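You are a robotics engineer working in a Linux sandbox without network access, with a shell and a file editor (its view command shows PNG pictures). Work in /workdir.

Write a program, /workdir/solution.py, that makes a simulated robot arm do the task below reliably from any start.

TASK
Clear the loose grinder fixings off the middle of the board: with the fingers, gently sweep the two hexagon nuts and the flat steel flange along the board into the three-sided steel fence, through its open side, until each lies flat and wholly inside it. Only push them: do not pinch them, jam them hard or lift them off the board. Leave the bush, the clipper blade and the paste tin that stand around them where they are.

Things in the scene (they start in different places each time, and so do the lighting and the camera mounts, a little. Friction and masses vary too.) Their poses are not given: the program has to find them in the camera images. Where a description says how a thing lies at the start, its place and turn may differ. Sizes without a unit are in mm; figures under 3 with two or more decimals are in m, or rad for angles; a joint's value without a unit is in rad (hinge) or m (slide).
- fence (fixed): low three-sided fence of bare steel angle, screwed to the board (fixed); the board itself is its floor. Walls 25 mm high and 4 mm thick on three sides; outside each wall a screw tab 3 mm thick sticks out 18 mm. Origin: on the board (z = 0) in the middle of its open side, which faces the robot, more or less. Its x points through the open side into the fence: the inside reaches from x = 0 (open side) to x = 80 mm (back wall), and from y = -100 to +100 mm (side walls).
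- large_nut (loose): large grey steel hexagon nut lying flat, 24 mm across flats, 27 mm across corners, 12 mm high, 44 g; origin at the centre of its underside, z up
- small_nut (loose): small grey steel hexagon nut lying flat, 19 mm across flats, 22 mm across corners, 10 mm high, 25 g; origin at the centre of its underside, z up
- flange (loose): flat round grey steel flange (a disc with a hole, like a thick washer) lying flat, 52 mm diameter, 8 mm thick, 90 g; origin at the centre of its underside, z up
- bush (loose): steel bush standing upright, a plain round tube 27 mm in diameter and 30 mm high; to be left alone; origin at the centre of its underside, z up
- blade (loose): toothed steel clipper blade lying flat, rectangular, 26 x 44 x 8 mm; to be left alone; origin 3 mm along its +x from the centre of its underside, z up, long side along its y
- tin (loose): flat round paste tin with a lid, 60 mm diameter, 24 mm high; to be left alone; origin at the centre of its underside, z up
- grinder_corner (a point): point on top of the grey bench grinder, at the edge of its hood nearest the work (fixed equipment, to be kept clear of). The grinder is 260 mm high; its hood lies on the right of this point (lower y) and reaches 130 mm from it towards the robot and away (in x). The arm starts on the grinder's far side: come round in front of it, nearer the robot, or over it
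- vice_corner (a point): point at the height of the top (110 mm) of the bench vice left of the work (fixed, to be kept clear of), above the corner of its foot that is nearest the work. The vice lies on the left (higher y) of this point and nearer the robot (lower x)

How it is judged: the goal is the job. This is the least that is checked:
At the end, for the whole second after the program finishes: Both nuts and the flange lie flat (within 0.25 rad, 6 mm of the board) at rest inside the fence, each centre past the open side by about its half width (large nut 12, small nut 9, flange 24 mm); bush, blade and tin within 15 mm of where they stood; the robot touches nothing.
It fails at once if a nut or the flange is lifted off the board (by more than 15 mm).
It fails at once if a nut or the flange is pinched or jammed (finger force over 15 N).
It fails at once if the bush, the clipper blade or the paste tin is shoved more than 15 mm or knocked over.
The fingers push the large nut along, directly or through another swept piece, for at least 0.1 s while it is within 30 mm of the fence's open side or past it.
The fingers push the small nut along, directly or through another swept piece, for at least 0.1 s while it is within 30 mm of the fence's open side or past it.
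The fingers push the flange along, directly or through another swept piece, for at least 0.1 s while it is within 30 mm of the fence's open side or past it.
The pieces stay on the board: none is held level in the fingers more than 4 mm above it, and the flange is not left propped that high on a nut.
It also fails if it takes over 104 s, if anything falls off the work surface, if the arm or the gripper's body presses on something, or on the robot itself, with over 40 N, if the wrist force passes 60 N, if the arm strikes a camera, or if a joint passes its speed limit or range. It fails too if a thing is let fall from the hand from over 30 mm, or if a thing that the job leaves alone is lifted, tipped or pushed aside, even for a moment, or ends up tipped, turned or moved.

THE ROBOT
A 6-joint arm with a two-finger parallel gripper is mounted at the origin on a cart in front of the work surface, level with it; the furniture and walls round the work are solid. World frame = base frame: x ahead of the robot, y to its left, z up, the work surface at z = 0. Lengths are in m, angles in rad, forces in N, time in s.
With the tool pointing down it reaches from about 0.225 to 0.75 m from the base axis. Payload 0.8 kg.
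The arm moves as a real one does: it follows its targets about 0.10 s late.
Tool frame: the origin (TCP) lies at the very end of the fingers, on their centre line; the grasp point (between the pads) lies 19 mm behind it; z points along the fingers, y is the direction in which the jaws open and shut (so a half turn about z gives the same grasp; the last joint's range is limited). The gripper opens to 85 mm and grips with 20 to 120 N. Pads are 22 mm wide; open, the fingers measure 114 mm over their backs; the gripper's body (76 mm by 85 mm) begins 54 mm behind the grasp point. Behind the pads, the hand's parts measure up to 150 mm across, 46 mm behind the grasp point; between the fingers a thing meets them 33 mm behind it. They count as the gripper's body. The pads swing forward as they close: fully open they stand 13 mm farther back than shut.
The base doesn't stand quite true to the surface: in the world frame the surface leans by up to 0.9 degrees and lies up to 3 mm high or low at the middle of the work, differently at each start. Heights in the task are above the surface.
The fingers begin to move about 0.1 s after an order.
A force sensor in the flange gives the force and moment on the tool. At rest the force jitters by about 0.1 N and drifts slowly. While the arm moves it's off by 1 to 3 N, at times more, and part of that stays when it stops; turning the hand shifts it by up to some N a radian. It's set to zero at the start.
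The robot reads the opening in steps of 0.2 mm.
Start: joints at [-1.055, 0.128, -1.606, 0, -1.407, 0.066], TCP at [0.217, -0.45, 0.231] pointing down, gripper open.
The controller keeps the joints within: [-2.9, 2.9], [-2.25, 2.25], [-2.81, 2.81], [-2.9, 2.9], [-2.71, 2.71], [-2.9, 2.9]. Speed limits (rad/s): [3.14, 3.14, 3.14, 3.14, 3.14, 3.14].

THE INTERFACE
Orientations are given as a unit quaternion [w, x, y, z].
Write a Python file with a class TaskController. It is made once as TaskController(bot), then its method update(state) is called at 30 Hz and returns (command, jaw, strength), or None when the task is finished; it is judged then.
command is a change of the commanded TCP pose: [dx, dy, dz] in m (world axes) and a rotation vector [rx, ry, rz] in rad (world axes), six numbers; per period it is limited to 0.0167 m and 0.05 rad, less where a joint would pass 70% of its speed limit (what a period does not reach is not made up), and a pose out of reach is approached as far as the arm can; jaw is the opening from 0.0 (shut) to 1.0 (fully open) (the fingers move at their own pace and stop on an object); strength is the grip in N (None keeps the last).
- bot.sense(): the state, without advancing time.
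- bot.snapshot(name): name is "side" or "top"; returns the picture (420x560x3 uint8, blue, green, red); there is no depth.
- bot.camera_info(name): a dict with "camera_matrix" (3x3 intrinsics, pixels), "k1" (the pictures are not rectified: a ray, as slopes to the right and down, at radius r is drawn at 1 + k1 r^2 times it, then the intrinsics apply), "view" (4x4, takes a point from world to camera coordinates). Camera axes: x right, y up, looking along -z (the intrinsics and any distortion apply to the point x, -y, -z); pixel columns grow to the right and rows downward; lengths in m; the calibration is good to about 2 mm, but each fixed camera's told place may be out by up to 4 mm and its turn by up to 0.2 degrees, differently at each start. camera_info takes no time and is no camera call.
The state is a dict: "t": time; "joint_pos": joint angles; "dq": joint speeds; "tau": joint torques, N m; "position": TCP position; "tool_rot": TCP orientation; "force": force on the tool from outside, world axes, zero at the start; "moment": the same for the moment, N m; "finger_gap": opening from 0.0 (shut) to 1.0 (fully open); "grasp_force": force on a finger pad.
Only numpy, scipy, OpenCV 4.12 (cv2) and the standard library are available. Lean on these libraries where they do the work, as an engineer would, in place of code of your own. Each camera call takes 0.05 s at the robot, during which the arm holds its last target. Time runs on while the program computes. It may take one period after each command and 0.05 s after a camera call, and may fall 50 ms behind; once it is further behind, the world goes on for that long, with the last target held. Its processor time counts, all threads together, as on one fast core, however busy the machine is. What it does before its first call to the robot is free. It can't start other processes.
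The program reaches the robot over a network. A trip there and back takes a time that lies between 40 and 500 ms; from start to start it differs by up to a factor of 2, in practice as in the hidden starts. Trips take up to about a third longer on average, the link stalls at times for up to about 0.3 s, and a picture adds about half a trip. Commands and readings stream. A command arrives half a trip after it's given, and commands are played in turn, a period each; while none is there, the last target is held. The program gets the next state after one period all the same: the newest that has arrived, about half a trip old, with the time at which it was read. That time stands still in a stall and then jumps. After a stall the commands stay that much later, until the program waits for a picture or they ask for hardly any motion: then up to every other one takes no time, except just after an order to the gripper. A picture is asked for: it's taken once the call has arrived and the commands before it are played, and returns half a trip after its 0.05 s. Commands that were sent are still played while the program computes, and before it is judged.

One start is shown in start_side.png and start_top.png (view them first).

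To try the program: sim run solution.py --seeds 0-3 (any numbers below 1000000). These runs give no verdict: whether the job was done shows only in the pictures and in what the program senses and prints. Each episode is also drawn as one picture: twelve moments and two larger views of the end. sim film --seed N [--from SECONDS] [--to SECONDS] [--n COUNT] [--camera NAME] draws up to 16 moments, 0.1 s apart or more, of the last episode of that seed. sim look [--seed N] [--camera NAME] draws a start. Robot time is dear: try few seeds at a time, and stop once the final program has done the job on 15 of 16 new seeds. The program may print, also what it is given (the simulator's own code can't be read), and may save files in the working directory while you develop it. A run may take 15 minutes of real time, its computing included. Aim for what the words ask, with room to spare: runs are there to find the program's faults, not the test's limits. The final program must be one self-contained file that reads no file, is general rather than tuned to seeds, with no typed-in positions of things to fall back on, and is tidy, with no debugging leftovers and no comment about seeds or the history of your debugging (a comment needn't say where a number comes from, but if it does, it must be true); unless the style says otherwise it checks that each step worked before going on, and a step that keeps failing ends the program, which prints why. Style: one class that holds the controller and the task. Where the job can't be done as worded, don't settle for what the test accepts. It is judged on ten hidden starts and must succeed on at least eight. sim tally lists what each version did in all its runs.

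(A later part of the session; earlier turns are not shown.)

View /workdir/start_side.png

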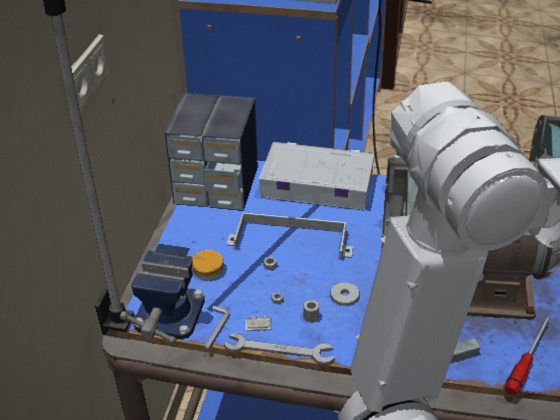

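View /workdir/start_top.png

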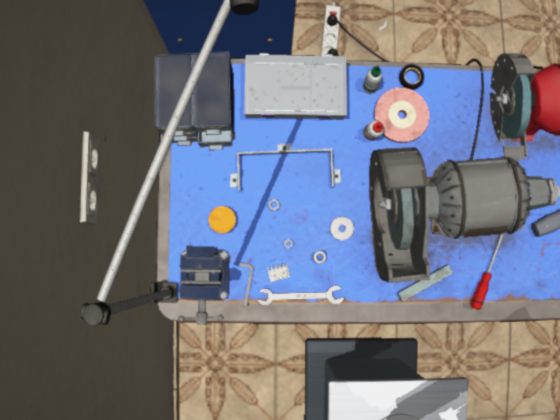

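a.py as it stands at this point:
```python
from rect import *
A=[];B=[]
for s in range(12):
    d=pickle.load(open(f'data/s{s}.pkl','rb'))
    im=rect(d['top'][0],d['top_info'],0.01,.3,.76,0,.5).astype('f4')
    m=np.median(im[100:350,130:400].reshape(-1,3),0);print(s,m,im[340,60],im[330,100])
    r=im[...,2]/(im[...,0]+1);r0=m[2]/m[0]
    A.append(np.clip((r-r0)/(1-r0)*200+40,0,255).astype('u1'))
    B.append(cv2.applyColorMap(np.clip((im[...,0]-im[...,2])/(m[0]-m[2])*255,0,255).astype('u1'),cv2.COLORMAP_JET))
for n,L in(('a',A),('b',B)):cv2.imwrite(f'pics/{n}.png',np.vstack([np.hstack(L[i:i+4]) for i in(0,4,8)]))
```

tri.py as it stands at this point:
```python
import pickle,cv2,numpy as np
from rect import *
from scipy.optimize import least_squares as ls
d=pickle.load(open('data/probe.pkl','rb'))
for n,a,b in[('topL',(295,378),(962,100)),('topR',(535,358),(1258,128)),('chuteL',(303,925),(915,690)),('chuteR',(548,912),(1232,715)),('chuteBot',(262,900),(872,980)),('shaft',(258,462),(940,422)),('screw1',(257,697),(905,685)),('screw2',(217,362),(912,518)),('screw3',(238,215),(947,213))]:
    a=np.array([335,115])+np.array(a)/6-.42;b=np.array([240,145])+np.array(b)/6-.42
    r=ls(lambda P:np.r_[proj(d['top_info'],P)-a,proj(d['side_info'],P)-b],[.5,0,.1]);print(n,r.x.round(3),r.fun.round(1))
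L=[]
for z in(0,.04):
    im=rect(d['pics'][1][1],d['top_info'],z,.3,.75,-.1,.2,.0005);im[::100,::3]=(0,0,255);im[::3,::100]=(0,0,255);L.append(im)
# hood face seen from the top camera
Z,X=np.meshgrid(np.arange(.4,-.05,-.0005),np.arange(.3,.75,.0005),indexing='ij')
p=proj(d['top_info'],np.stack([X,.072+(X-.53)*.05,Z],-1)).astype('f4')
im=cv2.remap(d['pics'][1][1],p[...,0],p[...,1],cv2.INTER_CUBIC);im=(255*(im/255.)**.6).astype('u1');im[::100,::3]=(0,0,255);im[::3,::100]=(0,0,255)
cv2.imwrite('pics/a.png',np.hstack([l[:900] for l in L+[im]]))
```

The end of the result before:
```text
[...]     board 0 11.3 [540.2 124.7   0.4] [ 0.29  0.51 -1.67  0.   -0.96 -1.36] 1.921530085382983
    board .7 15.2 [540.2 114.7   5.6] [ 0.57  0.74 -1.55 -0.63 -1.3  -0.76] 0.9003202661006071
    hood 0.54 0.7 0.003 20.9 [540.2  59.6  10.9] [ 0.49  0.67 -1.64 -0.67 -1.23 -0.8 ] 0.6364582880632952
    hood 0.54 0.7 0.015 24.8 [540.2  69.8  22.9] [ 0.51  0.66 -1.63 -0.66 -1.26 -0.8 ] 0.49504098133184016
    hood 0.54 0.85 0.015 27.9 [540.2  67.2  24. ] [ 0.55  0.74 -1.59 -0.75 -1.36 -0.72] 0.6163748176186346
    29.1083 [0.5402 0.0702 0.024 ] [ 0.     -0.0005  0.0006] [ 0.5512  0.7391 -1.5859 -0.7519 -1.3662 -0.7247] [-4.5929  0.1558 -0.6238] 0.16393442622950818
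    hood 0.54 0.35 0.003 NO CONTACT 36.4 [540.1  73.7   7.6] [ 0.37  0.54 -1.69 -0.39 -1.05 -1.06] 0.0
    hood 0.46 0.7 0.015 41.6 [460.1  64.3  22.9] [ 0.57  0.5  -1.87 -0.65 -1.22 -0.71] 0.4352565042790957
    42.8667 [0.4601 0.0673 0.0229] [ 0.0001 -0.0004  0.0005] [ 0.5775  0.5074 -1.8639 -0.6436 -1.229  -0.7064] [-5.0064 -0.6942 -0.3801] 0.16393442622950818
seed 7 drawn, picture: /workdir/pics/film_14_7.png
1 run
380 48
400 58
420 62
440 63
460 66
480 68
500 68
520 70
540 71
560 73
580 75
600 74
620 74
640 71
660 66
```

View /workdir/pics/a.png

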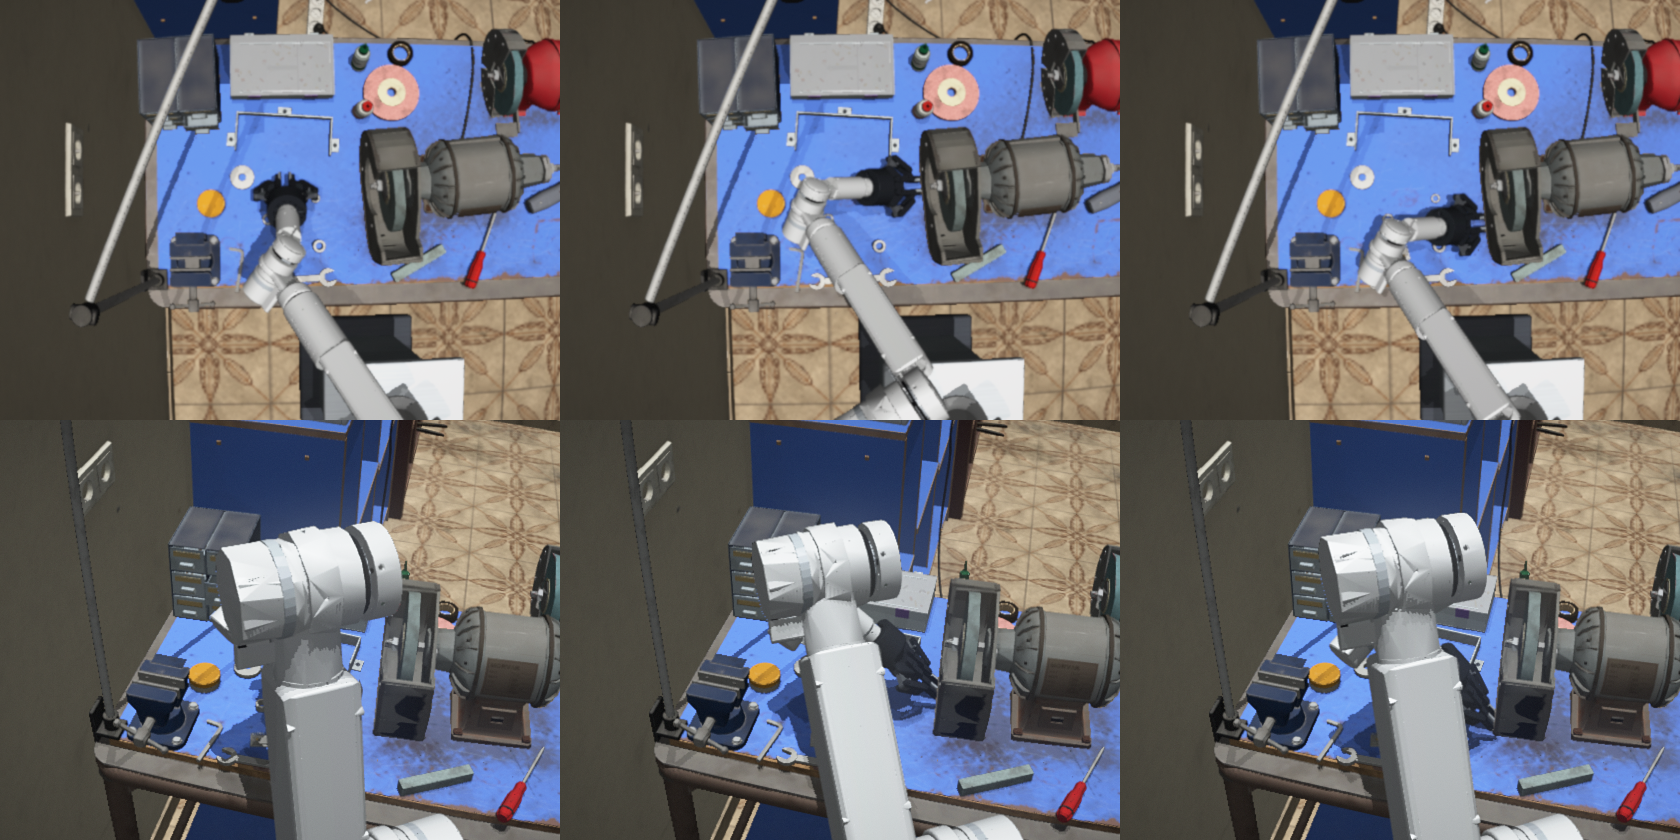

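```bash
cd /workdir; cat > solution.py <<'E'
"""Sweep two nuts and a flange into a three-sided fence.

The jaws stand open by less than a piece's width, so the edges of the two pads cradle the piece
from behind and can steer it along a curve without gripping it. Beside the grinder the hand leans
over the piece, so that only the fingers reach under the hood.

Places on the board are complex numbers x + iy, as the top camera sees them. A hand pose is
[x, y, height above the board, heading, forward lean]. Units are m, rad, N and s.
"""
from collections import deque, namedtuple

import cv2
import numpy as np
from scipy import ndimage, optimize
from scipy.spatial.transform import Rotation

PERIOD = 1 / 30
LAST_STROKE_TIME = 88.0
TRIES = 3

# Things. "gap" is the opening of the jaws that cradles a piece.
Ring = namedtuple("Ring", "radius hole height gap")
PIECES = {
    "flange": Ring(0.026, 0.008, 0.008, 0.032),
    "large nut": Ring(0.0128, 0.007, 0.012, 0.017),
    "small nut": Ring(0.0102, 0.0055, 0.010, 0.013),
}
BUSH = Ring(0.0135, 0.0075, 0.030, None)
FENCE_DEPTH, FENCE_HALF_WIDTH, FENCE_WALL = 0.080, 0.100, 0.004
FLAT_HEIGHT, BULKY_HEIGHT = 0.012, 0.26
HOOD_UNDERSIDE = 0.045

# Map of the part of the bench that is searched.
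CELL = 0.001
MAP_ORIGIN, MAP_SHAPE, MAP_HEIGHT = 0.31 - 0.06j, (520, 620), 0.007

# Hand and motion.
JAW_TRAVEL, GRIP = 0.085, 20.0
PAD_HALF_WIDTH, PAD_THICKNESS, FINGER_THICKNESS = 0.011, 0.007, 0.014
TIP_HALF_WIDTH = 0.0085
SWEEP_HEIGHT, TRAVEL_HEIGHT = 0.003, 0.06
RUN_UP = 0.006
LOOKOUT = (0.30, 0.22, 0.11, 0.0, 0.0)
ROUND_THE_GRINDER = ((0.27, -0.12, 0.27, -0.4, 0.0), (0.27, 0.10, 0.22, 0.0, 0.0))
Pace = namedtuple("Pace", "speed turn lean")
FAST, APPROACH = Pace(0.30, 1.1, 0.7), Pace(0.10, 0.8, 0.5)
SWEEP, CREEP = Pace(0.045, 0.7, 0.35), Pace(0.025, 0.5, 0.3)
TOUCH_SPEED, TOUCH_FORCE, BLOCKED_FORCE = 0.005, 1.5, 6.0

# Planning.
LEANS = np.linspace(0.0, 0.85, 18)
LEAN_PER_METRE = 12.0
HOOD_MARGIN = 0.008
LEAST_CLEARANCE, AMPLE_CLEARANCE = 0.002, 0.012
Stroke = namedtuple("Stroke", "cost name poses goal")


class TaskController:
    """Runs the task as a generator that yields one command per control period."""

    def __init__(self, bot):
        rows, columns = np.indices(MAP_SHAPE)
        self.grid = MAP_ORIGIN + CELL * (rows + 1j * columns)
        self.bot = bot
        self.cameras = {name: bot.camera_info(name) for name in ("top", "side")}
        self.state = bot.sense()
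        self.forces = deque(maxlen=24)
        self.sent_position = np.array(self.state["position"])
        self.sent_rotation = Rotation.from_quat(np.roll(self.state["tool_rot"], -1))
        ahead = self.sent_rotation.apply([1, 0, 0])
        self.pose = np.r_[self.sent_position, np.arctan2(ahead[1], ahead[0]), 0.0]
        self.gap = PIECES["large nut"].gap
        self.camera_error = 0j         # where the top camera sees a point, less where it is
        self.board = np.zeros(3)       # the board's height is board @ (x, y, 1)
        self.fence = self.fence_axis = self.hood = self.hood_normal = self.bush = None
        self.clutter = self.bulky_room = self.upright_room = None
        self.places, self.lanes = {}, {}
        self.task = self.run()

    def update(self, state):
        self.state = state
        self.forces.append(state["force"])
        try:
            return next(self.task), self.gap / JAW_TRAVEL, GRIP
        except StopIteration:
            print("Done: both nuts and the flange lie inside the fence.")
        except RuntimeError as reason:
            print(f"Stopped: {reason}.")
        return None

    # ------------------------------------------------------------------ task

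    def run(self):
        self.with_retries(self.survey)
        yield from self.move([*ROUND_THE_GRINDER, LOOKOUT], FAST)
        yield from self.align_camera()
        yield from self.level_board()
        self.assign_lanes()
        strokes = dict.fromkeys(PIECES, 0)
        while outside := [name for name in PIECES if not self.is_inside(name)]:
            if self.state["t"] > LAST_STROKE_TIME:
                raise RuntimeError(f"no time is left for the {' and the '.join(outside)}")
            stroke = self.plan(outside)
            if strokes[stroke.name] == TRIES:
                raise RuntimeError(f"the {stroke.name} is still outside after {TRIES} strokes")
            strokes[stroke.name] += 1
            yield from self.sweep(stroke)
            self.with_retries(self.look_again)
            miss = abs(self.places[stroke.name] - stroke.goal)
            print(f"The {stroke.name} ended {1000 * miss:.0f} mm from its goal.")

    @staticmethod
    def with_retries(step):
        for _ in range(TRIES - 1):
            try:
                return step()
            except RuntimeError as reason:
                print(f"Looking again: {reason}.")
        return step()

    def align_camera(self):
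        """Show the fingertips to the top camera over bare board to learn the camera's error."""
        spots, room = self.bare_spots()
        for _ in range(TRIES):
            spot = spots[np.argmax(room)]
            room[abs(spots - spot) < 0.03] = 0
            place = self.raised(spot, TRAVEL_HEIGHT)
            yield from self.move([(place.real, place.imag, TRAVEL_HEIGHT, 0.0, -0.55)], FAST)
            yield from self.settle()
            error, match = self.find_fingertips(self.bot.snapshot("top"))
            if match > 0.8:
                self.camera_error = error
                self.pose[:2] += error.real, error.imag
                return
        raise RuntimeError("the top camera does not show the fingertips")

    def level_board(self):
        """Touch the board at three bare spots far apart and lay a plane through them."""
        spots, _ = self.bare_spots()
        touches = []
        for bearing in (0.0, -2.1, 2.1):
            spot = spots[np.argmax((spots * np.exp(-1j * bearing)).real)]
            above = (spot.real, spot.imag, TRAVEL_HEIGHT, 0.0, 0.0)
            highest = min((z + 0.016 * abs(spot - complex(x, y)) for x, y, z in touches),
                          default=0.006)
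            yield from self.move([above], FAST)
            yield from self.move([(spot.real, spot.imag, highest + 0.003, 0.0, 0.0)], APPROACH)
            yield from self.settle()
            touches.append((spot.real, spot.imag, (yield from self.touch_down())))
            yield from self.move([above], FAST)
        x, y, z = np.transpose(touches)
        board = np.linalg.lstsq(np.c_[x, y, np.ones(3)], z, rcond=None)[0]
        if np.hypot(*board[:2]) > 0.03:
            raise RuntimeError("the three touches do not fit a nearly level board")
        self.board = board
        self.pose[2] -= board @ (*self.pose[:2], 1.0)

    def sweep(self, stroke):
        """Come down behind the piece, push it along the stroke and go back to the lookout."""
        self.gap = PIECES[stroke.name].gap
        start = stroke.poses[0]
        entry = self.withdrawn(start, TRAVEL_HEIGHT)
        yield from self.move([self.off_the_hood(entry)], FAST)
        yield from self.move([entry, self.withdrawn(start, start[2] + 0.018)], APPROACH)
        yield from self.settle()
        if abs(self.state["finger_gap"] * JAW_TRAVEL - self.gap) > 0.002:
            raise RuntimeError("the jaws did not reach their opening")
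        if ((yield from self.move([start], CREEP, guarded=True))
                and (yield from self.move(stroke.poses, SWEEP, guarded=True))):
            yield from self.move([self.shifted(self.pose, -RUN_UP * np.exp(1j * self.pose[3]))], SWEEP)
        else:
            print(f"The stroke for the {stroke.name} met resistance and was broken off.")
        clear = self.withdrawn(self.pose, TRAVEL_HEIGHT)
        yield from self.move([clear], APPROACH)
        yield from self.move([self.off_the_hood(clear), LOOKOUT], FAST)

    def is_inside(self, name):
        place, radius = self.in_fence_frame(self.places[name]), PIECES[name].radius
        return radius + 0.006 < place.real < FENCE_DEPTH and abs(place.imag) < FENCE_HALF_WIDTH

    def in_fence_frame(self, place):
        return (place - self.fence) / self.fence_axis

    def from_hood(self, place):
        """Signed distance from the upright plane of the hood's face."""
        return ((place - self.hood) / self.hood_normal).real

    # ---------------------------------------------------------------- motion

    def command(self, pose):
        """The command that takes the arm's target to a hand pose."""
        x, y, height, heading, lean = self.pose = np.array(pose, float)
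        position = np.array([x - self.camera_error.real, y - self.camera_error.imag,
                             height + self.board @ (x, y, 1.0)])
        rotation = Rotation.from_euler("ZYX", [heading, lean, np.pi])
        step = np.r_[position - self.sent_position, (rotation * self.sent_rotation.inv()).as_rotvec()]
        self.sent_position, self.sent_rotation = position, rotation
        return step

    def move(self, waypoints, pace, guarded=False):
        """Glide through hand poses. A guarded move backs off and returns False if it is blocked."""
        poses = np.vstack([self.pose, waypoints])
        steps = np.diff(poses, axis=0)
        durations = np.max([np.linalg.norm(steps[:, :3], axis=1) / pace.speed,
                            abs(steps[:, 3]) / pace.turn, abs(steps[:, 4]) / pace.lean], axis=0)
        times = np.r_[0.0, np.cumsum(durations + 1e-6)]
        ramp = 6 if pace is FAST else 4
        ticks = PERIOD * np.arange(-ramp, np.ceil(times[-1] / PERIOD) + ramp + 1)
        track = np.column_stack([np.interp(ticks, times, column) for column in poses.T])
        track = ndimage.uniform_filter1d(track, 2 * ramp + 1, axis=0, mode="nearest")
        sent = []
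        for pose in track:
            yield self.command(pose)
            sent.append(self.sent_position)
            load = max(np.linalg.norm(self.force_rise()), self.state["grasp_force"])
            if guarded and load > BLOCKED_FORCE:
                reached = np.argmin(np.linalg.norm(np.array(sent) - self.state["position"], axis=1))
                for earlier in track[max(reached - 4, 0):len(sent):3][::-1]:
                    yield self.command(earlier)
                return False
        return True

    def settle(self):
        """Wait until the arm rests at its target, making up any motion that was cut short."""
        for _ in range(TRIES):
            moving_at = self.state["t"]
            deadline = moving_at + 3.0
            while self.state["t"] < min(moving_at + 1.0, deadline):
                yield np.zeros(6)
                error = self.state["position"] - self.sent_position
                rotation = Rotation.from_quat(np.roll(self.state["tool_rot"], -1))
                twist = (rotation * self.sent_rotation.inv()).magnitude()
                if np.abs(self.state["dq"]).max() > 0.015:
                    moving_at = self.state["t"]
                elif np.linalg.norm(error) < 0.002 and twist < 0.02:
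                    self.sent_position = self.sent_position + error / 2
                    return
            target = self.pose
            self.pose = np.r_[target[:3] + error, rotation.as_euler("ZYX")[:2]]
            self.sent_position, self.sent_rotation = self.sent_position + error, rotation
            yield from self.move([target], CREEP, guarded=True)
        raise RuntimeError("the arm does not reach its target")

    def touch_down(self):
        """Lower the fingers until they feel the board; returns its height."""
        for _ in range(round(6.0 / PERIOD)):
            height, pose = self.state["position"][2], self.pose.copy()
            if self.force_rise()[2] > TOUCH_FORCE and self.state["grasp_force"] > 0.1:
                pose[2] = height
                yield self.command(pose)
                return height
            # The target's lead is bounded so that a stalled link cannot build up force.
            pose[2] = max(pose[2] - TOUCH_SPEED * PERIOD, height - 0.003)
            yield self.command(pose)
        raise RuntimeError("the fingers did not feel the board")

    def force_rise(self):
        """Wrist force less its recent level, which carries the sensor's drift."""
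        return self.state["force"] - np.median(self.forces, axis=0)

    @staticmethod
    def shifted(pose, offset, rise=0.0):
        return pose + np.array([offset.real, offset.imag, rise, 0.0, 0.0])

    def withdrawn(self, pose, height):
        """The pose drawn back along the fingers to a given height."""
        rise = height - pose[2]
        return self.shifted(pose, rise * np.tan(pose[4]) * np.exp(1j * pose[3]), rise)

    def off_the_hood(self, pose):
        """The nearest pose at which the hand can turn freely beside the hood."""
        lacking = max(0.085 - self.from_hood(complex(*pose[:2])), 0.0)
        return self.shifted(pose, lacking * self.hood_normal)

    # ---------------------------------------------------------------- vision

    def project(self, camera, place, height):
        """Pixels (column, row) at which places at given heights are drawn."""
        info = self.cameras[camera]
        view, matrix = np.asarray(info["view"]), np.asarray(info["camera_matrix"])
        points = np.stack(np.broadcast_arrays(place.real, place.imag, height), axis=-1)
        local = (points @ view[:3, :3].T + view[:3, 3]) * (1, -1, -1)
        slopes = local[..., :2] / local[..., 2:]
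        slopes *= 1 + info["k1"] * np.sum(slopes ** 2, axis=-1, keepdims=True)
        return (slopes @ matrix[:2, :2].T + matrix[:2, 2]).astype(np.float32)

    def raised(self, place, height, level=MAP_HEIGHT):
        """Follow the top camera's ray through a place at some level to another height."""
        x, y, z = np.linalg.inv(self.cameras["top"]["view"])[:3, 3]
        return complex(x, y) + (place - complex(x, y)) * (z - height) / (z - level)

    @staticmethod
    def cells(place):
        """Map row and column of places."""
        index = (np.asarray(place) - MAP_ORIGIN) / CELL
        return (np.clip(np.rint(index.real).astype(int), 0, MAP_SHAPE[0] - 1),
                np.clip(np.rint(index.imag).astype(int), 0, MAP_SHAPE[1] - 1))

    @staticmethod
    def room_around(mask):
        """Distance of each map cell from a mask."""
        return CELL * cv2.distanceTransform((~mask).astype(np.uint8), cv2.DIST_L2, 5)

    def board_maps(self, picture, camera="top"):
        """Two maps, 0 on the blue board and 1 on grey things.

        "steel" ignores shadows; "cover" also shows dark things such as the vice and the fingers.
        """
        pixels = self.project(camera, self.grid, MAP_HEIGHT)
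        blue, _, red = cv2.split(cv2.remap(picture, pixels, None, cv2.INTER_CUBIC).astype(np.float32))
        ratio, excess = red / (blue + 1), blue - red
        bare = excess > 0.7 * np.percentile(excess, 90)
        bare_ratio = np.median(ratio[bare])
        steel = np.clip((ratio - bare_ratio) / (1 - bare_ratio), 0, 1)
        cover = np.clip(1 - excess / np.median(excess[bare]), 0, 1)
        return steel, cover

    def survey(self):
        """Find the fence, the hood, the pieces and everything that must be kept clear of."""
        steel, cover = self.board_maps(self.bot.snapshot("top"))
        self.find_fence(steel)
        occupied = (steel > 0.45) | (cover > 0.58)
        occupied[[0, -1], :] = occupied[:, [0, -1]] = False
        wider_than_tin = 0.036
        bulky = self.room_around(self.room_around(~occupied) > wider_than_tin) <= wider_than_tin
        self.find_hood(bulky)

        flange, rings = self.find_rings(steel, 3)
        side_steel, _ = self.board_maps(self.bot.snapshot("side"), "side")
        self.bush = max(rings[1:], key=lambda place: self.tallness(side_steel, place))
        rings.remove(self.bush)
        self.places = {"flange": flange, "small nut": rings[0], "large nut": rings[1]}

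        beside_hood = self.from_hood(self.grid) > 0
        self.clutter = occupied & beside_hood & ~self.piece_mask(PIECES, 0.005)
        upright = abs(self.grid - self.bush) < BUSH.radius + 0.001
        upright |= self.room_around(self.room_around(~self.clutter) > 0.02) <= 0.02
        upright[self.cells(self.fence + self.fence_axis * self.fence_outline(0.0))] = True
        self.upright_room = self.room_around(upright)
        self.bulky_room = self.room_around(bulky & beside_hood)

    def look_again(self):
        steel, _ = self.board_maps(self.bot.snapshot("top"))
        steel[self.clutter] = 0
        flange, (small, large) = self.find_rings(steel, 2, ignored=[self.bush])
        self.places = {"flange": flange, "small nut": small, "large nut": large}

    def piece_mask(self, names, margin):
        mask = np.zeros(MAP_SHAPE, bool)
        for name in names:
            mask |= abs(self.grid - self.places[name]) < PIECES[name].radius + margin
        return mask

    def bare_spots(self):
        """Places before and in the fence where the upright hand can come down, and their room."""
        room = self.room_around(self.clutter | self.piece_mask(PIECES, 0.0))
        local = self.in_fence_frame(self.grid)
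        usable = ((room > 0.035) & (self.bulky_room > 0.085) & (self.from_hood(self.grid) > 0.09)
                  & (local.real > -0.2) & (local.real < 0.04) & (abs(local.imag) < 0.13))
        if not usable.any():
            raise RuntimeError("there is no bare board in front of the fence")
        return self.grid[usable], room[usable]

    @staticmethod
    def fence_outline(outwards):
        """Points along the three walls, some way outside their inner faces, in the fence's frame."""
        back, side = FENCE_DEPTH + outwards, 1j * (FENCE_HALF_WIDTH + outwards)
        return np.r_[np.linspace(-side, back - side, 80), np.linspace(back - side, back + side, 200),
                     np.linspace(back + side, side, 80)]

    def find_fence(self, steel):
        """Match the walls' outline to the thin steel lines, coarsely over all turns, then finely."""
        lines = cv2.morphologyEx(steel, cv2.MORPH_TOPHAT, np.ones((13, 13), np.uint8))
        lines = cv2.GaussianBlur(lines, (0, 0), 1.5)
        outline = self.fence_outline(FENCE_WALL / 2)
        half = 70
        coarse = np.pad(lines[::2, ::2], half)
        matches = []
        for turn in np.arange(-0.6, 0.61, 0.04):
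            index = outline * np.exp(1j * turn) / (2 * CELL) + half * (1 + 1j)
            template = np.zeros((2 * half + 1,) * 2, np.float32)
            template[np.rint(index.real).astype(int), np.rint(index.imag).astype(int)] = 1
            scores = cv2.matchTemplate(coarse, template / template.sum(), cv2.TM_CCORR)
            _, score, _, (column, row) = cv2.minMaxLoc(scores)
            matches.append((score, 2 * row, 2 * column, turn))

        def misfit(guess):
            index = complex(*guess[:2]) + outline * np.exp(1j * guess[2]) / CELL
            return -ndimage.map_coordinates(lines, [index.real, index.imag], order=1).mean()

        first = np.array(max(matches)[1:])
        simplex = np.vstack([first, first + np.diag([1.5, 1.5, 0.02])])
        fit = optimize.minimize(misfit, first, method="Nelder-Mead", options={"initial_simplex": simplex})
        if -fit.fun < 0.25:
            raise RuntimeError("the fence was not found")
        self.fence = MAP_ORIGIN + CELL * complex(*fit.x[:2])
        self.fence_axis = np.exp(1j * fit.x[2])

    def find_hood(self, bulky):
        """Fit a line to the near edge of the largest bulky thing on the right of the fence."""
        labels, count = ndimage.label(bulky & (self.grid.imag < self.fence.imag - 0.08))
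        if count == 0:
            raise RuntimeError("the grinder was not found")
        hood = labels == 1 + np.argmax(np.bincount(labels.ravel())[1:])
        rows = np.flatnonzero(hood.any(axis=1))
        rows = rows[len(rows) // 4:-len(rows) // 4]
        columns = MAP_SHAPE[1] - 1 - np.argmax(hood[rows, ::-1], axis=1)
        edge = self.raised(self.grid[rows, columns], HOOD_UNDERSIDE)
        self.hood = edge.mean()
        self.hood_normal = 1j * np.exp(1j * np.arctan(np.polyfit(edge.real, edge.imag, 1)[0]))

    @staticmethod
    def ring_scores(steel, ring):
        """How well a ring centred on each map cell matches."""
        half = round(ring.radius / CELL) + 4
        radius = CELL * np.hypot(*np.mgrid[-half:half + 1, -half:half + 1])
        template = ((radius > ring.hole) & (radius < ring.radius)).astype(np.float32)
        template = cv2.GaussianBlur(template, (0, 0), 1.3)
        scores = cv2.matchTemplate(np.pad(steel, half, "edge"), template, cv2.TM_CCOEFF_NORMED)
        return scores * (cv2.filter2D(steel, -1, template / template.sum()) > 0.25)

    def find_rings(self, steel, count, ignored=()):
        """The flange's place, and the places of a number of smaller rings, smallest first."""
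        steel = steel * (self.from_hood(self.grid) > -0.002)
        scores = self.ring_scores(steel, PIECES["flange"])
        if scores.max() < 0.7:
            raise RuntimeError("the flange was not found")
        # The tin is a disc of nearly the same size, but it has no hole.
        flange = self.grid.flat[np.argmax(scores - steel / 4)]
        small, large = (self.ring_scores(steel, PIECES[name]) for name in ("small nut", "large nut"))
        scores = np.maximum(small, large)
        for place in (flange, *ignored):
            scores[abs(self.grid - place) < 0.02] = 0
        rings = []
        for _ in range(count):
            if scores.max() < 0.6:
                raise RuntimeError("a nut or the bush was not found")
            rings.append(self.grid.flat[np.argmax(scores)])
            scores[abs(self.grid - rings[-1]) < 0.016] = 0
        return flange, sorted(rings, key=lambda place: (large - small)[self.cells(place)])

    def tallness(self, side_steel, place):
        """How much better the side view of a ring matches the bush than the large nut."""
        x, y, z = np.linalg.inv(self.cameras["side"]["view"])[:3, 3]
        rows, columns = np.mgrid[-22:52, -26:34]
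        offsets = CELL * (rows + 1j * columns)
        rows, columns = np.mgrid[-40:70, -42:50]
        window = side_steel[self.cells(place + CELL * (rows + 1j * columns))]
        scores = []
        for ring in (BUSH, PIECES["large nut"]):
            heights = np.linspace(0.0, ring.height, 10)
            centres = (place - complex(x, y)) * (heights - MAP_HEIGHT) / (z - heights)
            outline = (abs(offsets[..., None] - centres) < ring.radius).any(axis=-1)
            scores.append(cv2.matchTemplate(window, outline.astype(np.float32), cv2.TM_CCOEFF_NORMED).max())
        return scores[0] - scores[1]

    def find_fingertips(self, picture):
        """Offset of the fingertips in the top picture from where they are, and how well they match."""
        _, cover = self.board_maps(picture)
        rotation = Rotation.from_quat(np.roll(self.state["tool_rot"], -1))
        position, inner = self.state["position"], self.state["finger_gap"] * JAW_TRAVEL / 2
        pad = np.mgrid[-PAD_HALF_WIDTH:PAD_HALF_WIDTH:60j, 0:PAD_THICKNESS:20j, -0.037:0:60j]
        back = np.mgrid[-0.0075:0.0075:60j, PAD_THICKNESS:0.013:20j, -0.04:-0.005:60j]
        finger = np.hstack([pad.reshape(3, -1), back.reshape(3, -1)]).T + (0, inner, 0)
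        x, y, z = (rotation.apply(np.vstack([finger, finger * (1, -1, 1)])) + position).T
        centre = self.grid[self.cells(self.raised(complex(*position[:2]), MAP_HEIGHT, position[2]))]
        shadow = (self.raised(x + 1j * y, MAP_HEIGHT, z) - centre) / CELL

        # Template and window are compared at half-cell resolution.
        behind, ahead, aside, search = 8, 18, 27, 14
        template = np.histogram2d(shadow.real, shadow.imag,
                                  [np.arange(-behind - 0.5, ahead + 0.75, 0.5),
                                   np.arange(-aside - 0.5, aside + 0.75, 0.5)])[0] > 0
        template = cv2.GaussianBlur(template.astype(np.float32), (0, 0), 3.0)
        row, column = self.cells(centre)
        window = cover[row - behind - search:row + ahead + search + 1,
                       column - aside - search:column + aside + search + 1]
        window = cv2.resize(window, None, fx=2, fy=2)
        _, match, _, (column, row) = cv2.minMaxLoc(cv2.matchTemplate(window, template, cv2.TM_CCOEFF_NORMED))
        return CELL * complex(row / 2 - search, column / 2 - search), match

    # -------------------------------------------------------------- planning

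    def assign_lanes(self):
        """Share out the fence's width, as far as the hood allows, in the order the pieces lie."""
        names = sorted(PIECES, key=lambda name: self.in_fence_frame(self.places[name]).imag)
        half = np.array([PIECES[name].gap / 2 + FINGER_THICKNESS + 0.002 for name in names])
        spacing = half[:-1] + half[1:]
        left = FENCE_HALF_WIDTH - half[-1] - 0.01
        right = max(half[0] + 0.01 - FENCE_HALF_WIDTH,
                    0.085 - self.from_hood(self.fence + 0.03 * self.fence_axis))
        spacing += max(left - right - spacing.sum(), 0.0) / 2
        self.lanes = dict(zip(names, (left - spacing.sum(), left - spacing[1], left)))

    @staticmethod
    def hand_points(gap):
        """Points (ahead, aside, up the fingers) on the outside of the hand."""
        back = gap / 2 + FINGER_THICKNESS
        sections = [(PAD_HALF_WIDTH, gap / 2 + PAD_THICKNESS, 0.0)]
        sections += [(PAD_HALF_WIDTH, back, up) for up in np.linspace(0.004, 0.036, 7)]
        sections += [(0.014, back + 0.016, 0.040), (0.02, back + 0.006, 0.044), (0.038, 0.043, 0.073),
                     (0.014, 0.066, 0.078), (0.014, 0.066, 0.11), (0.038, 0.043, 0.16)]
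        return np.array([(i * ahead, j * aside, up) for ahead, aside, up in sections
                         for i in (-1, 1) for j in (-1, -0.35, 0.35, 1)]).T

    @staticmethod
    def hand_at(poses, points):
        """Places and heights of the hand's points at each pose."""
        x, y, z, heading, lean = np.moveaxis(poses, -1, 0)[..., None]
        ahead, aside, up = points
        flat = (ahead * np.cos(lean) + up * np.sin(lean) + 1j * aside) * np.exp(1j * heading)
        return x + 1j * y + flat, z + up * np.cos(lean) - ahead * np.sin(lean)

    @staticmethod
    def cradling(piece, place, heading, lean):
        """Hand poses at which the edges of both pads just touch a piece."""
        height = SWEEP_HEIGHT + TIP_HALF_WIDTH * np.sin(lean)
        behind = (np.sqrt(piece.radius ** 2 - piece.gap ** 2 / 4)
                  + (PAD_HALF_WIDTH + (piece.height - height) * np.sin(lean)) / np.cos(lean))
        tip = place - behind * np.exp(1j * heading)
        return np.stack(np.broadcast_arrays(tip.real, tip.imag, height, heading, lean), axis=-1)

    def hood_reach(self, piece, points):
        """How far from the hood's face a piece must be, for each heading in degrees and each lean."""
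        headings = np.radians(np.arange(360))[:, None]
        places, heights = self.hand_at(self.cradling(piece, self.hood, headings, LEANS), points)
        below = np.maximum(HOOD_UNDERSIDE - HOOD_MARGIN / 2 - heights, 0.0)
        return np.max(HOOD_MARGIN - self.from_hood(places) - 3 * below, axis=-1)

    def stroke_poses(self, piece, reach, along, places, headings):
        """Hand poses along a path, run-up first, leaning no more than the hood demands."""
        degrees = np.rint(np.degrees(headings)).astype(int) % 360
        lacking = np.maximum(reach[degrees] - self.from_hood(places)[:, None], 0.0)
        needed = LEANS[np.argmin(lacking, axis=1)]
        leans = np.max(needed - LEAN_PER_METRE * abs(along[:, None] - along), axis=1)
        poses = self.cradling(piece, places, headings, leans)
        return np.vstack([self.shifted(poses[0], -RUN_UP * np.exp(1j * headings[0])), poses])

    def hand_clearance(self, poses, points, flat_room):
        """Least distance of the hand from everything but the piece that it pushes."""
        places, heights = self.hand_at(poses, points)
        cells = self.cells(places)
        gaps = [(self.from_hood(places), HOOD_UNDERSIDE - heights),
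                (flat_room[cells], heights - FLAT_HEIGHT),
                (self.upright_room[cells], heights - BUSH.height),
                (self.bulky_room[cells], heights - BULKY_HEIGHT)]
        return np.sqrt(np.sum(np.maximum(gaps, 0.0) ** 2, axis=1).min())

    @staticmethod
    def crowding(clearance):
        """Cost of passing close to something."""
        if clearance < LEAST_CLEARANCE:
            return np.inf
        return 15 * max(1 - clearance / AMPLE_CLEARANCE, 0.0) ** 2

    def routes(self, name, openings, opening_costs):
        """Paths into the fence (straight, arc, straight, arc, straight), cheapest first.

        Yields the cost so far, and the distance, place and heading of points along the path.
        """
        piece, start = PIECES[name], self.in_fence_frame(self.places[name])
        depth = FENCE_DEPTH - piece.radius - 0.012
        seat = 0.008
        choice, middle, last, bend, run = (values.ravel() for values in np.meshgrid(
            np.flatnonzero(np.isfinite(opening_costs)), openings, np.radians([-30, -20, -10, 0, 10, 20, 30]),
            piece.radius + np.array([0.008, 0.025, 0.06]), np.arange(0.0, 0.26, 0.02)))
        first = openings[choice]
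        turns = np.array([middle - first, last - middle])
        arcs = np.sum(2 * bend * np.sin(abs(turns) / 2) * np.exp(1j * ([first, middle] + turns / 2)), axis=0)
        corner = start + seat * np.exp(1j * first) + run * np.exp(1j * middle) + arcs
        finish = (depth - corner.real) / np.cos(last)
        lane = corner.imag + finish * np.sin(last)
        knots = np.cumsum(np.broadcast_arrays(0.0, seat, bend * abs(turns[0]), run,
                                              bend * abs(turns[1]), finish), axis=0)
        costs = (opening_costs[choice] + 20 * knots[-1] + abs(last) + 120 * abs(lane - self.lanes[name])
                 + abs(turns).sum(axis=0) * (0.5 + 2 * piece.radius / bend))
        distinct = (turns[1] != 0) | (run == 0)
        usable = np.flatnonzero(distinct & (finish > 0) & (abs(lane) < FENCE_HALF_WIDTH - piece.radius))
        for k in usable[np.argsort(costs[usable])][:2500]:
            along = np.linspace(0.0, knots[-1, k], int(knots[-1, k] / 0.006) + 2)
            headings = np.interp(along, knots[:, k], np.repeat([first[k], middle[k], last[k]], 2))
            headings += np.angle(self.fence_axis)
            steps = np.diff(along) * np.exp(0.5j * (headings[1:] + headings[:-1]))
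            yield costs[k], along, self.places[name] + np.r_[0.0, np.cumsum(steps)], headings

    def plan(self, names):
        """The shortest, straightest and roomiest stroke that brings one of the pieces in."""
        best = Stroke(np.inf, None, None, None)
        openings = np.radians(np.arange(-120, 131, 10))
        for name in sorted(names, key=lambda name: abs(self.places[name] - self.fence)):
            piece = PIECES[name]
            points = self.hand_points(piece.gap)
            reach = self.hood_reach(piece, points)
            flat_room = self.room_around(self.clutter | self.piece_mask(set(PIECES) - {name}, 0.001))
            opening_costs = []
            for heading in openings + np.angle(self.fence_axis):
                start = self.stroke_poses(piece, reach, np.zeros(1), np.array([self.places[name]]),
                                          np.array([heading]))[0]
                way_down = np.linspace(start, self.withdrawn(start, TRAVEL_HEIGHT), 8)
                opening_costs.append(self.crowding(self.hand_clearance(way_down, points, flat_room))
                                     + 3 * start[4])
            for cost, along, places, headings in self.routes(name, openings, np.array(opening_costs)):
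                if cost >= best.cost:
                    break
                room = flat_room[self.cells(places)] - piece.radius
                # A piece that already lies close to something may stay that close.
                cost += self.crowding(room.min() + max(2 * LEAST_CLEARANCE - room[0], 0.0))
                if cost >= best.cost:
                    continue
                poses = self.stroke_poses(piece, reach, along, places, headings)
                cost += 3 * poses[:, 4].mean() + self.crowding(self.hand_clearance(poses[1:], points, flat_room))
                if cost < best.cost:
                    best = Stroke(cost, name, poses, places[-1])
        if best.name is None:
            raise RuntimeError(f"there is no clear way to sweep the {' or the '.join(names)}")
        return best
E
cat > off.py <<'E'
import pickle,sys,time,cv2,numpy as np,glob
import solution as S
cv2.setNumThreads(1)
class Bot:
    def __init__(s,d):s.d=d
    def sense(s):return s.d['st']
    def camera_info(s,n):return s.d[n+'_info']
    def snapshot(s,n):return s.d[n][0]
def draw(c,pic):
    return cv2.remap(pic,c.project('top',c.grid,.007),None,cv2.INTER_CUBIC)
def px(c,p):
    r,q=c.cells(p);return int(q),int(r)
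def planall(c,im=None):
    c.assign_lanes();out=list(S.PIECES);res=[]
    while out:
        t=time.process_time();k=c.plan(out);dt=time.process_time()-t
        pts=c.hand_points(S.PIECES[k.name].gap);fr=c.room_around(c.clutter|c.piece_mask(set(S.PIECES)-{k.name},.001))
        res.append((k.name,round(float(k.cost),1),round(float(c.hand_clearance(k.poses,pts,fr))*1e3,1),round(float(k.poses[:,4].max()),2),round(dt,2)))
        if im is not None:
            P,H=c.hand_at(k.poses,pts[:,8:16]);im[c.cells(P)]=(0,0,0)
            cv2.circle(im,px(c,k.goal),int(S.PIECES[k.name].radius*1e3),(0,255,0));cv2.circle(im,px(c,c.places[k.name]),int(S.PIECES[k.name].radius*1e3),(0,255,255));cv2.putText(im,k.name[0]+str(len(res)),px(c,c.places[k.name]),0,.6,(0,0,255),2)
        c.places[k.name]=k.goal;out.remove(k.name)
    return res
if __name__=='__main__':
    L=[]
    for s in range(12):
        d=pickle.load(open(f'data/s{s}.pkl','rb'));c=S.TaskController(Bot(d))
        t=time.process_time();c.survey();dt=time.process_time()-t
        st,_=c.board_maps(d['top'][0]);ss,_=c.board_maps(d['side'][0],'side')
        R={n:c.ring_scores(st,p) for n,p in S.PIECES.items()}
        m=np.maximum(R['small nut'],R['large nut']);m[c.piece_mask(S.PIECES,0)|(abs(c.grid-c.bush)<.02)]=0
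        print(s,'%.2f'%dt,'hood %.4f %.3f'%(-c.from_hood(.54),np.angle(c.hood_normal)),'tall %.2f %.2f'%(c.tallness(ss,c.bush),c.tallness(ss,c.places['large nut'])),[[round(float(R[k][c.cells(p)]),2) for k in R] for p in c.places.values()],'false %.2f %.2f'%(m.max(),R['flange'][~c.piece_mask(['flange'],0)].max()))
        im=draw(c,d['top'][0]);im[c.clutter,2]=255;im[c.upright_room==0,1]=0;im[c.bulky_room==0,0]=0;im[abs(c.from_hood(c.grid))<.0006]=255
        try:print('   ',planall(c,im))
        except RuntimeError as e:print(e)
        L.append(cv2.flip(im,-1)[90:,50:550])
    cv2.imwrite('pics/a.png',np.vstack([np.hstack(L[i:i+4]) for i in(0,4,8)]))
    for f,I in(('probe',(3,4)),('probe2',(0,))):
        d=pickle.load(open(f'data/{f}.pkl','rb'))
        for i in I:
            d['st']=d['pics'][i][0];print(S.TaskController(Bot(d)).find_fingertips(d['pics'][i][1]))
E
OMP_NUM_THREADS=1 python3 off.py
```

View /workdir/pics/a.png

```text
0 0.21 hood 0.0768 1.630 tall 0.08 -0.26 [[0.99, -0.03, -0.39], [-0.0, 0.64, 0.97], [0.0, 0.98, 0.61]] false 0.72 0.60
    [('flange', 2.0, 12.8, 0.0, 0.22), ('small nut', 3.0, 19.2, 0.0, 0.13), ('large nut', 3.5, 10.4, 0.0, 0.06)]
1 0.18 hood 0.0832 1.639 tall 0.12 -0.25 [[0.99, 0.08, -0.25], [0.0, 0.65, 0.96], [0.0, 0.97, 0.62]] false 0.69 0.61
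    [('small nut', 4.6, 12.4, 0.0, 0.15), ('flange', 6.0, 11.4, 0.0, 0.09), ('large nut', 16.6, 3.8, 0.6, 0.23)]
2 0.19 hood 0.0784 1.637 tall 0.09 -0.26 [[0.98, 0.07, -0.25], [-0.0, 0.57, 0.93], [0.0, 0.98, 0.64]] false 0.70 0.60
    [('large nut', 2.1, 26.2, 0.0, 0.17), ('flange', 4.8, 12.0, 0.0, 0.76), ('small nut', 12.8, 5.8, 0.7, 0.69)]
3 0.19 hood 0.0737 1.640 tall 0.06 -0.28 [[0.99, 0.06, -0.26], [0.0, 0.64, 0.97], [0.0, 0.99, 0.64]] false 0.70 0.61
    [('small nut', 3.7, 13.0, 0.0, 0.17), ('large nut', 3.7, 22.2, 0.0, 0.1), ('flange', 18.0, 3.8, 0.6, 0.47)]
4 0.19 hood 0.0785 1.639 tall 0.10 -0.26 [[0.99, 0.05, -0.28], [0.0, 0.64, 0.98], [0.0, 0.99, 0.64]] false 0.71 0.61
    [('flange', 2.6, 23.4, 0.0, 0.19), ('large nut', 3.8, 9.0, 0.0, 0.17), ('small nut', 13.1, 4.8, 0.55, 0.35)]
5 0.19 hood 0.0775 1.635 tall 0.19 -0.28 [[0.99, 0.08, -0.23], [0.0, 0.64, 0.97], [0.0, 0.97, 0.64]] false 0.72 0.61
    [('large nut', 2.9, 13.0, 0.0, 0.18), ('flange', 4.0, 21.8, 0.0, 0.33), ('small nut', 11.9, 4.7, 0.4, 0.26)]
6 0.19 hood 0.0742 1.640 tall 0.15 -0.26 [[0.99, -0.0, -0.33], [-0.0, 0.67, 0.98], [0.0, 0.99, 0.65]] false 0.67 0.61
    [('large nut', 2.9, 11.0, 0.0, 0.16), ('flange', 3.1, 25.6, 0.0, 0.1), ('small nut', 17.8, 2.9, 0.85, 0.08)]
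7 0.19 hood 0.0775 1.643 tall 0.04 -0.27 [[1.0, 0.03, -0.31], [0.0, 0.66, 0.99], [0.0, 0.99, 0.64]] false 0.69 0.61
    [('small nut', 3.4, 12.0, 0.0, 0.21), ('large nut', 4.7, 21.2, 0.0, 0.13), ('flange', 5.1, 8.6, 0.0, 0.07)]
8 0.20 hood 0.0764 1.638 tall 0.07 -0.27 [[0.98, 0.12, -0.15], [0.0, 0.66, 0.97], [0.0, 0.99, 0.66]] false 0.72 0.61
    [('large nut', 2.8, 12.2, 0.0, 0.18), ('small nut', 4.0, 23.9, 0.0, 0.11), ('flange', 14.2, 5.2, 0.6, 0.45)]
9 0.19 hood 0.0780 1.630 tall 0.15 -0.24 [[0.99, 0.05, -0.26], [0.0, 0.63, 0.96], [0.0, 0.98, 0.66]] false 0.71 0.61
    [('flange', 3.1, 10.6, 0.0, 0.19), ('small nut', 3.4, 11.0, 0.0, 0.14), ('large nut', 9.4, 6.9, 0.45, 0.18)]
10 0.19 hood 0.0795 1.637 tall 0.07 -0.27 [[0.99, 0.08, -0.23], [0.0, 0.67, 0.98], [0.0, 0.99, 0.64]] false 0.67 0.62
    [('large nut', 2.8, 26.2, 0.0, 0.19), ('small nut', 4.0, 12.0, 0.0, 0.12), ('flange', 10.7, 6.4, 0.5, 0.21)]
11 0.19 hood 0.0776 1.641 tall 0.19 -0.16 [[0.99, 0.04, -0.28], [-0.0, 0.65, 0.97], [0.0, 0.99, 0.67]] false 0.71 0.61
    [('small nut', 3.2, 19.8, 0.0, 0.16), ('flange', 9.6, 5.8, 0.0, 0.1), ('large nut', 17.2, 3.4, 0.7, 0.23)]
((-0.0025-0.0025j), 0.9861395955085754)
((-0.0025-0.0025j), 0.9882580041885376)
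((-0.001+0.001j), 0.9569111466407776)
```

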